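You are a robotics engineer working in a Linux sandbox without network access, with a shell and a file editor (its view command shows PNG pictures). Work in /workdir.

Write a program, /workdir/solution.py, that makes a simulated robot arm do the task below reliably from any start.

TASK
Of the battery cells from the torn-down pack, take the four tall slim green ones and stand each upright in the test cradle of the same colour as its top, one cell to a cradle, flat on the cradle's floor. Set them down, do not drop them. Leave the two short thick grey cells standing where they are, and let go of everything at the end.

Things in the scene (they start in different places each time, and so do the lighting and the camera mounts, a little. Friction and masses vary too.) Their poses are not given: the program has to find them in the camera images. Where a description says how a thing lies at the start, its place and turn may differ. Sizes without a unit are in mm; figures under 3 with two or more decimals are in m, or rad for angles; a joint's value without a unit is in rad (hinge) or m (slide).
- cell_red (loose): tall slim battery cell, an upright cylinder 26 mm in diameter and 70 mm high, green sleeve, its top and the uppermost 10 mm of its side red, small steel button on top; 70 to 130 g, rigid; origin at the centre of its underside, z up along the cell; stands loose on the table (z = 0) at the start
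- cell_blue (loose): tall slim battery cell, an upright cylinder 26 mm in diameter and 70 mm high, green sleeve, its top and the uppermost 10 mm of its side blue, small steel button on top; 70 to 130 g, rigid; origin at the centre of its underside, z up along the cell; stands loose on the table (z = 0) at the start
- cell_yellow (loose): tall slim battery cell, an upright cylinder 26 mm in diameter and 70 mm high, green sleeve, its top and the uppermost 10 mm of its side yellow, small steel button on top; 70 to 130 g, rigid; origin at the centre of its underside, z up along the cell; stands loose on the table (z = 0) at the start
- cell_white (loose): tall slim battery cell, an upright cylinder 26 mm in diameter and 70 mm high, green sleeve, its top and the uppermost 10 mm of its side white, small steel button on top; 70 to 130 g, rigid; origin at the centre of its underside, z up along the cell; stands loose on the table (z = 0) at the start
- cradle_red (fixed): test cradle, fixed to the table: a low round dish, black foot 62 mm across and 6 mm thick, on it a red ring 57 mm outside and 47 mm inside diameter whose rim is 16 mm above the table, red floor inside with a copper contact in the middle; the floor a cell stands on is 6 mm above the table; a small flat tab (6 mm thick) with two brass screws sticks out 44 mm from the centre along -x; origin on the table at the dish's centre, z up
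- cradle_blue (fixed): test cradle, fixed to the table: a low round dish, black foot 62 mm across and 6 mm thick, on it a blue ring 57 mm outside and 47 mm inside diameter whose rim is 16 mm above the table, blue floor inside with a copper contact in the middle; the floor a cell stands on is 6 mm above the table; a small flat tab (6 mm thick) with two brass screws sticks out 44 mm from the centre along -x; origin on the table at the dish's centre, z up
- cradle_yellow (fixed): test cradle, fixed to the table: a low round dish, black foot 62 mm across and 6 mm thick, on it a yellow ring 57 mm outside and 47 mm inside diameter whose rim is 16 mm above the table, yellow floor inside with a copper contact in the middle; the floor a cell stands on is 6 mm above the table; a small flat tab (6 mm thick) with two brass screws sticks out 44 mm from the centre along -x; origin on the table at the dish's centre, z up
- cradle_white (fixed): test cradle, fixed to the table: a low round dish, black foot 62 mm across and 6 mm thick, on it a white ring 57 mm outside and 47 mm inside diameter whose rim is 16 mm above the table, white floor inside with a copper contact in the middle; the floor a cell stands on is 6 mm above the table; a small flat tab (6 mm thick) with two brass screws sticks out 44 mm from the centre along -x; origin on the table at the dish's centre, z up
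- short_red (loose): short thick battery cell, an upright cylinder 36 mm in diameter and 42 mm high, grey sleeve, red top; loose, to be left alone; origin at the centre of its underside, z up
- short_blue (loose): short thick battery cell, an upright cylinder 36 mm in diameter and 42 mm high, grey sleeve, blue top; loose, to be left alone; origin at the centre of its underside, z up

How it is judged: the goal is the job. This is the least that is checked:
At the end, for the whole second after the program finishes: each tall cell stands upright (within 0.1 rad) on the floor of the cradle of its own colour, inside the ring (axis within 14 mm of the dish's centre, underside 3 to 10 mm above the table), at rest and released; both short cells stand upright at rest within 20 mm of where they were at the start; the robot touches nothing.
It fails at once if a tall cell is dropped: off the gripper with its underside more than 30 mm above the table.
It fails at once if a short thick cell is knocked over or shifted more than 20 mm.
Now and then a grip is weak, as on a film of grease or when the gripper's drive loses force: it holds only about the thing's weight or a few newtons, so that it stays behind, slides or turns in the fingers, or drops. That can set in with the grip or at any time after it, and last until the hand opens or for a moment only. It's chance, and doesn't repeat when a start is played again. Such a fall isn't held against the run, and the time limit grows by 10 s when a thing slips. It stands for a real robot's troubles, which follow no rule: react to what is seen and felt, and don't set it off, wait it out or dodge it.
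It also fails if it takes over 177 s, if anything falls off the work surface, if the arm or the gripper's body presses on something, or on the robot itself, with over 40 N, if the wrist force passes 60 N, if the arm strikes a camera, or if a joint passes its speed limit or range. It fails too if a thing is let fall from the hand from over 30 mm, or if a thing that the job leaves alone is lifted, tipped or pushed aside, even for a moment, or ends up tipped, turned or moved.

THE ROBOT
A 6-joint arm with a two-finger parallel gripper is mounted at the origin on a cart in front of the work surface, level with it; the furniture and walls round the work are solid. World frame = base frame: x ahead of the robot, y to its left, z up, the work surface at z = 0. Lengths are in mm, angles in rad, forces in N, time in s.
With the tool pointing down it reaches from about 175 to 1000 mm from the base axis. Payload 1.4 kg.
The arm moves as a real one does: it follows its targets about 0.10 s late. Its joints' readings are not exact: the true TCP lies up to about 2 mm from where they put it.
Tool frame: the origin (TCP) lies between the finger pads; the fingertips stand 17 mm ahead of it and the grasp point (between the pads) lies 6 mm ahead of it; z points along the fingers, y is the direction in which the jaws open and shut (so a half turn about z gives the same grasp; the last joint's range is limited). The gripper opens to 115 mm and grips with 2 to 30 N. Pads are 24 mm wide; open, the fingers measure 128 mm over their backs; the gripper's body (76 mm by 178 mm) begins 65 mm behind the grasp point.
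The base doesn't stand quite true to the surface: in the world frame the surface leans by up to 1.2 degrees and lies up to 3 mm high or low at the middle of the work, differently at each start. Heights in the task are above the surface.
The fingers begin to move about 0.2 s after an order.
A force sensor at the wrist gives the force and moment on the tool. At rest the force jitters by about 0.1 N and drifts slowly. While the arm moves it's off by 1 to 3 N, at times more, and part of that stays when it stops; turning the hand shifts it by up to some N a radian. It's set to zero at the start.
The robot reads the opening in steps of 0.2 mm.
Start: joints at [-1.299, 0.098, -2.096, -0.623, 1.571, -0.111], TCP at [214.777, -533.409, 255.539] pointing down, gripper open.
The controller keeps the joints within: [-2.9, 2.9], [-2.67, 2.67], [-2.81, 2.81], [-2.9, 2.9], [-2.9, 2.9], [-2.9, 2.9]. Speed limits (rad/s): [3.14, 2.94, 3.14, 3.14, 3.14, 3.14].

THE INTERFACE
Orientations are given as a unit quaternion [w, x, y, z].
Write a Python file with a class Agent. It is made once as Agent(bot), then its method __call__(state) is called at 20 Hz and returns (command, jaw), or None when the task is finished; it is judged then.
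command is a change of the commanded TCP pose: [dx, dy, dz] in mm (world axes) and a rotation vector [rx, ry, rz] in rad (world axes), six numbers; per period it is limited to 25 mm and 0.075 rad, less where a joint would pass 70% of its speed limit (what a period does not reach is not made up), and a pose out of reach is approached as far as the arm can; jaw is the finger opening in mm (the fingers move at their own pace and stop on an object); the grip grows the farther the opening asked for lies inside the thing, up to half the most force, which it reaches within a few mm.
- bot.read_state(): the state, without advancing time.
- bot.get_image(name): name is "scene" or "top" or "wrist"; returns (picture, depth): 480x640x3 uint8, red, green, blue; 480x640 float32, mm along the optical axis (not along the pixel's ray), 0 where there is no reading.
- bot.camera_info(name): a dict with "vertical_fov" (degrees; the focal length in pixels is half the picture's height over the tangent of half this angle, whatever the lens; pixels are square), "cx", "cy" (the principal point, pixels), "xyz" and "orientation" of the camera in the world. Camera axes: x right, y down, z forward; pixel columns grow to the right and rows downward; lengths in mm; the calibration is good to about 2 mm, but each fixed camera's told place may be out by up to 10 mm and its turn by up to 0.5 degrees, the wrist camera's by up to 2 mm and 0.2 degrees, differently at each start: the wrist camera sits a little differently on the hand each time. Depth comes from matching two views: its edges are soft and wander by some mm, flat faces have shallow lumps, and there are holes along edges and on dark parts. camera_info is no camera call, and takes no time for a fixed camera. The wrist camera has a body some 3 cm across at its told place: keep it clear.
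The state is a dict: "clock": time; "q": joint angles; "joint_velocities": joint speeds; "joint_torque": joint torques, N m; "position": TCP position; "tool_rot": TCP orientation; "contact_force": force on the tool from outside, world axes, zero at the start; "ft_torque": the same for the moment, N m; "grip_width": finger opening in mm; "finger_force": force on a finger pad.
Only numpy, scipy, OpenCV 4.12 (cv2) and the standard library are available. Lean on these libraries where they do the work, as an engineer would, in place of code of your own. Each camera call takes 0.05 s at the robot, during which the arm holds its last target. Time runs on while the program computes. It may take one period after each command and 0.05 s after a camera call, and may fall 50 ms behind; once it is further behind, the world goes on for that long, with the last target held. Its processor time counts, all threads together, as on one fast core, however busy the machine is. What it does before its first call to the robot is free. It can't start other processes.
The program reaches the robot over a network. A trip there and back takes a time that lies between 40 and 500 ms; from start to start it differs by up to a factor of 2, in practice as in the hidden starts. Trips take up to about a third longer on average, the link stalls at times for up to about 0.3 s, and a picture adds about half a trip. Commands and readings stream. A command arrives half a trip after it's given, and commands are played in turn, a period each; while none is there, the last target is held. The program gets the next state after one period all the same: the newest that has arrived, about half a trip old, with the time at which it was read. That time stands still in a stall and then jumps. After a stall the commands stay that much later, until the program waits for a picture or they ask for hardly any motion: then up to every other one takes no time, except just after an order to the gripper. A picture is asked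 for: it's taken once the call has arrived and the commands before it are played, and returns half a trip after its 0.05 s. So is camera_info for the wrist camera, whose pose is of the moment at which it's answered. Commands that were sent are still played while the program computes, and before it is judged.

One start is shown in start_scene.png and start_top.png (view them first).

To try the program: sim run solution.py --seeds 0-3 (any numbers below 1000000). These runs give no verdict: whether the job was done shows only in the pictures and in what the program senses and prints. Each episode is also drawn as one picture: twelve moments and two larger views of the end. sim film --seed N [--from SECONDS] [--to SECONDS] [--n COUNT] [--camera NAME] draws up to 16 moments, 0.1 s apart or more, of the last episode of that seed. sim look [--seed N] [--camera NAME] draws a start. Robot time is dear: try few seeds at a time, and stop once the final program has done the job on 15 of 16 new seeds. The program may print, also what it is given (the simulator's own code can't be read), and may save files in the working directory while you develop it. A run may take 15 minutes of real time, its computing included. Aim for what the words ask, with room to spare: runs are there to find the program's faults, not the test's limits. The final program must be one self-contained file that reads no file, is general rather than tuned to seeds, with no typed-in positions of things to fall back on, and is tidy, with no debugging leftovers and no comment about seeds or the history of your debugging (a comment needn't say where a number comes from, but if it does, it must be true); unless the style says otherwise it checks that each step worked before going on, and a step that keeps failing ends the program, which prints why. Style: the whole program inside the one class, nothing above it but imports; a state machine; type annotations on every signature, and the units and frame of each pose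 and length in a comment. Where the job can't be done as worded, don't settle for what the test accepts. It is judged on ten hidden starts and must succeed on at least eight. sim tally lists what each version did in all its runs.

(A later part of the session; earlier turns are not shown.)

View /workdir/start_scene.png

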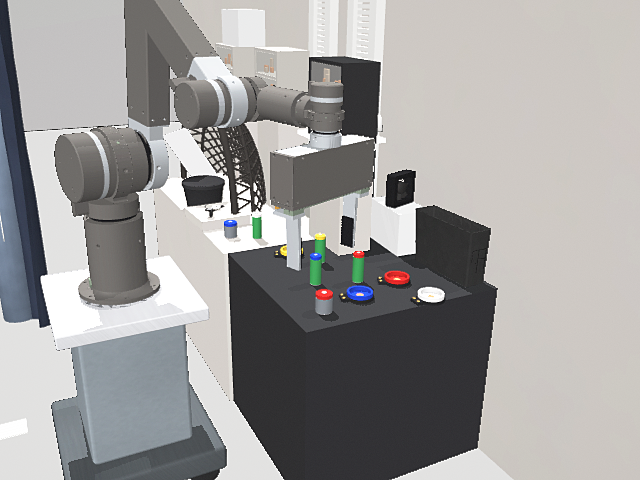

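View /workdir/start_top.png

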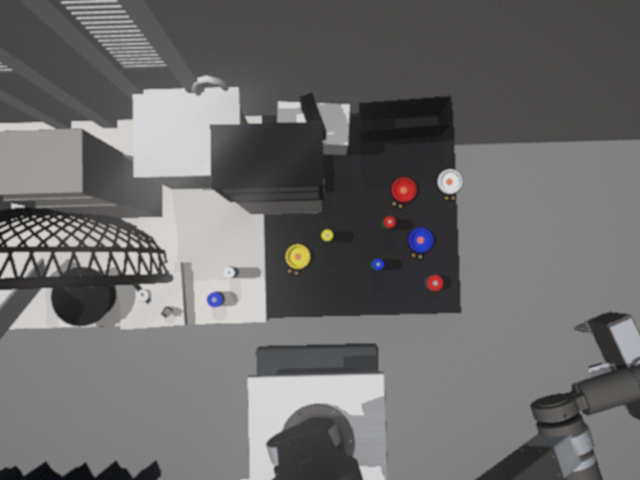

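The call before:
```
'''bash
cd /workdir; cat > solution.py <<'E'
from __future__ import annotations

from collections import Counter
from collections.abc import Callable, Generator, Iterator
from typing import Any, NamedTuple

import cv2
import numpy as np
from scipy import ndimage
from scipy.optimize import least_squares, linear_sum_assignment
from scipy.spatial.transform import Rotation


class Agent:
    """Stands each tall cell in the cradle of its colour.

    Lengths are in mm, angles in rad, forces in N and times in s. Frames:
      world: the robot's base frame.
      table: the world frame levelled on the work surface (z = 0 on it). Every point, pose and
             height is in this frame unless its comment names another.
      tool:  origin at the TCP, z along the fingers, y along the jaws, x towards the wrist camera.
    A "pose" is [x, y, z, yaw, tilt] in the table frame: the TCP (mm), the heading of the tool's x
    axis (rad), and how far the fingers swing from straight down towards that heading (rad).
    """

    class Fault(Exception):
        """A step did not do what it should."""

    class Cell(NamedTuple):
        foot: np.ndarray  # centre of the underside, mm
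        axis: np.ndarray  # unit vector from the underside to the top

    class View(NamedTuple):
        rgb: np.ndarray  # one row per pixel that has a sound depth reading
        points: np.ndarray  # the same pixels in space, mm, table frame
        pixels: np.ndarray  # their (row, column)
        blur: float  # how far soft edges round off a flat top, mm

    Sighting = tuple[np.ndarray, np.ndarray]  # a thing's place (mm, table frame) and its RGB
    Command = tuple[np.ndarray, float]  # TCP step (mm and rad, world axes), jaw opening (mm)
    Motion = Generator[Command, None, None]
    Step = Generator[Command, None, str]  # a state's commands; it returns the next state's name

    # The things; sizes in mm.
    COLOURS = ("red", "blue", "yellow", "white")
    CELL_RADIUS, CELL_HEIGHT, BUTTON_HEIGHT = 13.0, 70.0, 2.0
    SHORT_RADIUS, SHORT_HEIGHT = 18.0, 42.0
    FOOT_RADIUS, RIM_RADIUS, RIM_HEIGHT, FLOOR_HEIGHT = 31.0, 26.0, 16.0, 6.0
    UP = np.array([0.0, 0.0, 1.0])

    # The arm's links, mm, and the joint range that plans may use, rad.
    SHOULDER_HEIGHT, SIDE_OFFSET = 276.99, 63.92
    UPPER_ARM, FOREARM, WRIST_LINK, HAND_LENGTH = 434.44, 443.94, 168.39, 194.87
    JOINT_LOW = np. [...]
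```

```text
do_approach yellow Cell(foot=array([441.74,  24.66,  -0.9 ]), axis=array([0., 0., 1.])) 0.04 [array([442.92,  23.54,  -0.95])]
do_find yellow Cell(foot=array([484.27, -61.86,   5.1 ]), axis=array([0., 0., 1.])) 0.04 [array([485.55, -63.03,   5.06])]
do_approach red Cell(foot=array([ 429.36, -161.79,   -0.74]), axis=array([0., 0., 1.])) 0.03 [array([486.68, -63.13,   5.09]), array([ 430.4 , -161.19,   -0.79])]
do_find red Cell(foot=array([ 429.82, -159.51,   -0.6 ]), axis=array([0., 0., 1.])) 0.04 [array([486.63, -62.97,   5.25]), array([ 431.  , -159.75,   -0.62])]
do_approach red Cell(foot=array([ 430.13, -159.58,    0.09]), axis=array([0., 0., 1.])) 0.03 [array([486.72, -63.28,   5.89]), array([ 431.1 , -159.73,    0.03])]
do_find red Cell(foot=array([ 626.21, -159.4 ,    5.36]), axis=array([0., 0., 1.])) 0.05 [array([ 627.31, -159.25,    5.32])]
do_approach blue Cell(foot=array([ 436.07, -306.23,   -0.7 ]), axis=array([0., 0., 1.])) 0.03 [array([ 436.76, -306.73,   -0.72]), array([ 370.44, -287.15,   -0.75])]
do_find blue Cell(foot=array([ 489.39, -232.53,    5.46]), axis=array([0., 0., 1.])) 0.03 [array([ 490.45, -232.15,    5.4 ])]
do_approach white Cell(foot=array([ 367.49, -285.99,   -0.72]), axis=array([0., 0., 1.])) 0.03 [array([ 488.74, -234.49,    5.09]), array([ 368.31, -286.45,   -0.79])]
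do_find white Cell(foot=array([ 573.04, -309.89,    5.39]), axis=array([0., 0., 1.])) 0.04 [array([ 573.97, -310.28,    5.36])]
seed 2: ran (82.86 s, 1.82 s of it while the program computed)
  peaks (forces smoothed over 0.04 s; joint_speed as a share of its limit): {'wrist_N': 10.34, 'joint_speed': 0.24}
  printed:
      19.4 s     path None 0.48s room [24.  9.]
      28.9 s  red stands in its cradle, 3.8 mm off centre
      46.0 s  yellow stands in its cradle, 1.1 mm off centre
      62.8 s  blue stands in its cradle, 1.2 mm off centre
      78.4 s  white stands in its cradle, 0.9 mm off centre
      81.0 s  all four cells stand in their cradles
    tag 37332
seed 3: stopped at 28.67 s: the force at the wrist passed 60 N (28.67 s, 1.2 s of it while the program computed)
  peaks (forces smoothed over 0.04 s; joint_speed as a share of its limit): {'wrist_N': 60.81, 'joint_speed': 0.32}
  printed:
      18.5 s  carry yellow: no room to put the cell down
      20.4 s  set down yellow: the hand has run into something
      22.1 s  set down yellow: the hand has run into something
      23.7 s  set down yellow: the hand has run into something
      25.4 s  set down yellow: the hand has run into something
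      27.1 s  set down yellow: the hand has run into something
seed 4: ran (91.75 s, 2.9 s of it while the program computed)
  peaks (forces smoothed over 0.04 s; joint_speed as a share of its limit): {'wrist_N': 11.33, 'joint_speed': 0.3}
  printed:
      19.6 s     path None 0.71s room [24.59  9.  ]
      19.6 s     path None 0.58s room [24.59  9.  ]
      33.8 s  red stands in its cradle, 2.2 mm off centre
      49.7 s  white stands in its cradle, 1.8 mm off centre
      65.6 s  yellow stands in its cradle, 1.7 mm off centre
      86.5 s  blue stands in its cradle, 2.2 mm off centre
      89.7 s  all four cells stand in their cradles
    tag 40710
seed 5: ran (89.53 s, 2.59 s of it while the program computed)
  peaks (forces smoothed over 0.04 s; joint_speed as a share of its limit): {'wrist_N': 9.46, 'joint_speed': 0.33}
  printed:
      32.0 s  blue stands in its cradle, 0.6 mm off centre
      39.8 s     path None 0.58s room [34.69  9.  ]
      50.8 s  yellow stands in its cradle, 1.3 mm off centre
      65.6 s  red stands in its cradle, 0.6 mm off centre
      85.1 s  white stands in its cradle, 0.9 mm off centre
      87.6 s  all four cells stand in their cradles
    tag 36757
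seed 6: stopped at 27.96 s: the force at the wrist passed 60 N (27.96 s, 1.18 s of it while the program computed)
  peaks (forces smoothed over 0.04 s; joint_speed as a share of its limit): {'wrist_N': 61.01, 'joint_speed': 0.42}
  printed:
      18.6 s  carry blue: no room to put the cell down
      20.8 s  set down blue: the hand has run into something
      22.7 s  set down blue: the hand has run into something
      24.5 s  set down blue: the hand has run into something
      26.2 s  set down blue: the hand has run into something
seed 7: ran (64.53 s, 1.97 s of it while the program computed)
  peaks (forces smoothed over 0.04 s; joint_speed as a share of its limit): {'wrist_N': 63.22, 'joint_speed': 0.41}
  printed:
      17.5 s     path None 0.61s room [29.5  9. ]
      30.8 s  red stands in its cradle, 0.6 mm off centre
      37.7 s  lift white: the cell has slipped by 31.0 mm and 1.47 rad
      39.6 s  set down white: the hand has run into something
      41.3 s  set down white: the hand has run into something
      42.9 s  set down white: the hand has run into something
      44.8 s  set down white: the hand has run into something
      46.5 s  set down white: the hand has run into something
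      52.2 s  white stands at [ 639. -229.]
      58.9 s  lift white: the cell has slipped by 29.6 mm and 1.39 rad
      64.2 s  release white: the hand has run into something
      64.2 s  giving up, 'release' keeps failing: the hand has run into something
    tag 37613
seed 2 drawn, picture: /workdir/pics/film_14_2.png
seed 3 drawn, picture: /workdir/pics/film_14_3.png
seed 4 drawn, picture: /workdir/pics/film_14_4.png
seed 5 drawn, picture: /workdir/pics/film_14_5.png
seed 6 drawn, picture: /workdir/pics/film_14_6.png
seed 7 drawn, picture: /workdir/pics/film_14_7.png
6 run
```

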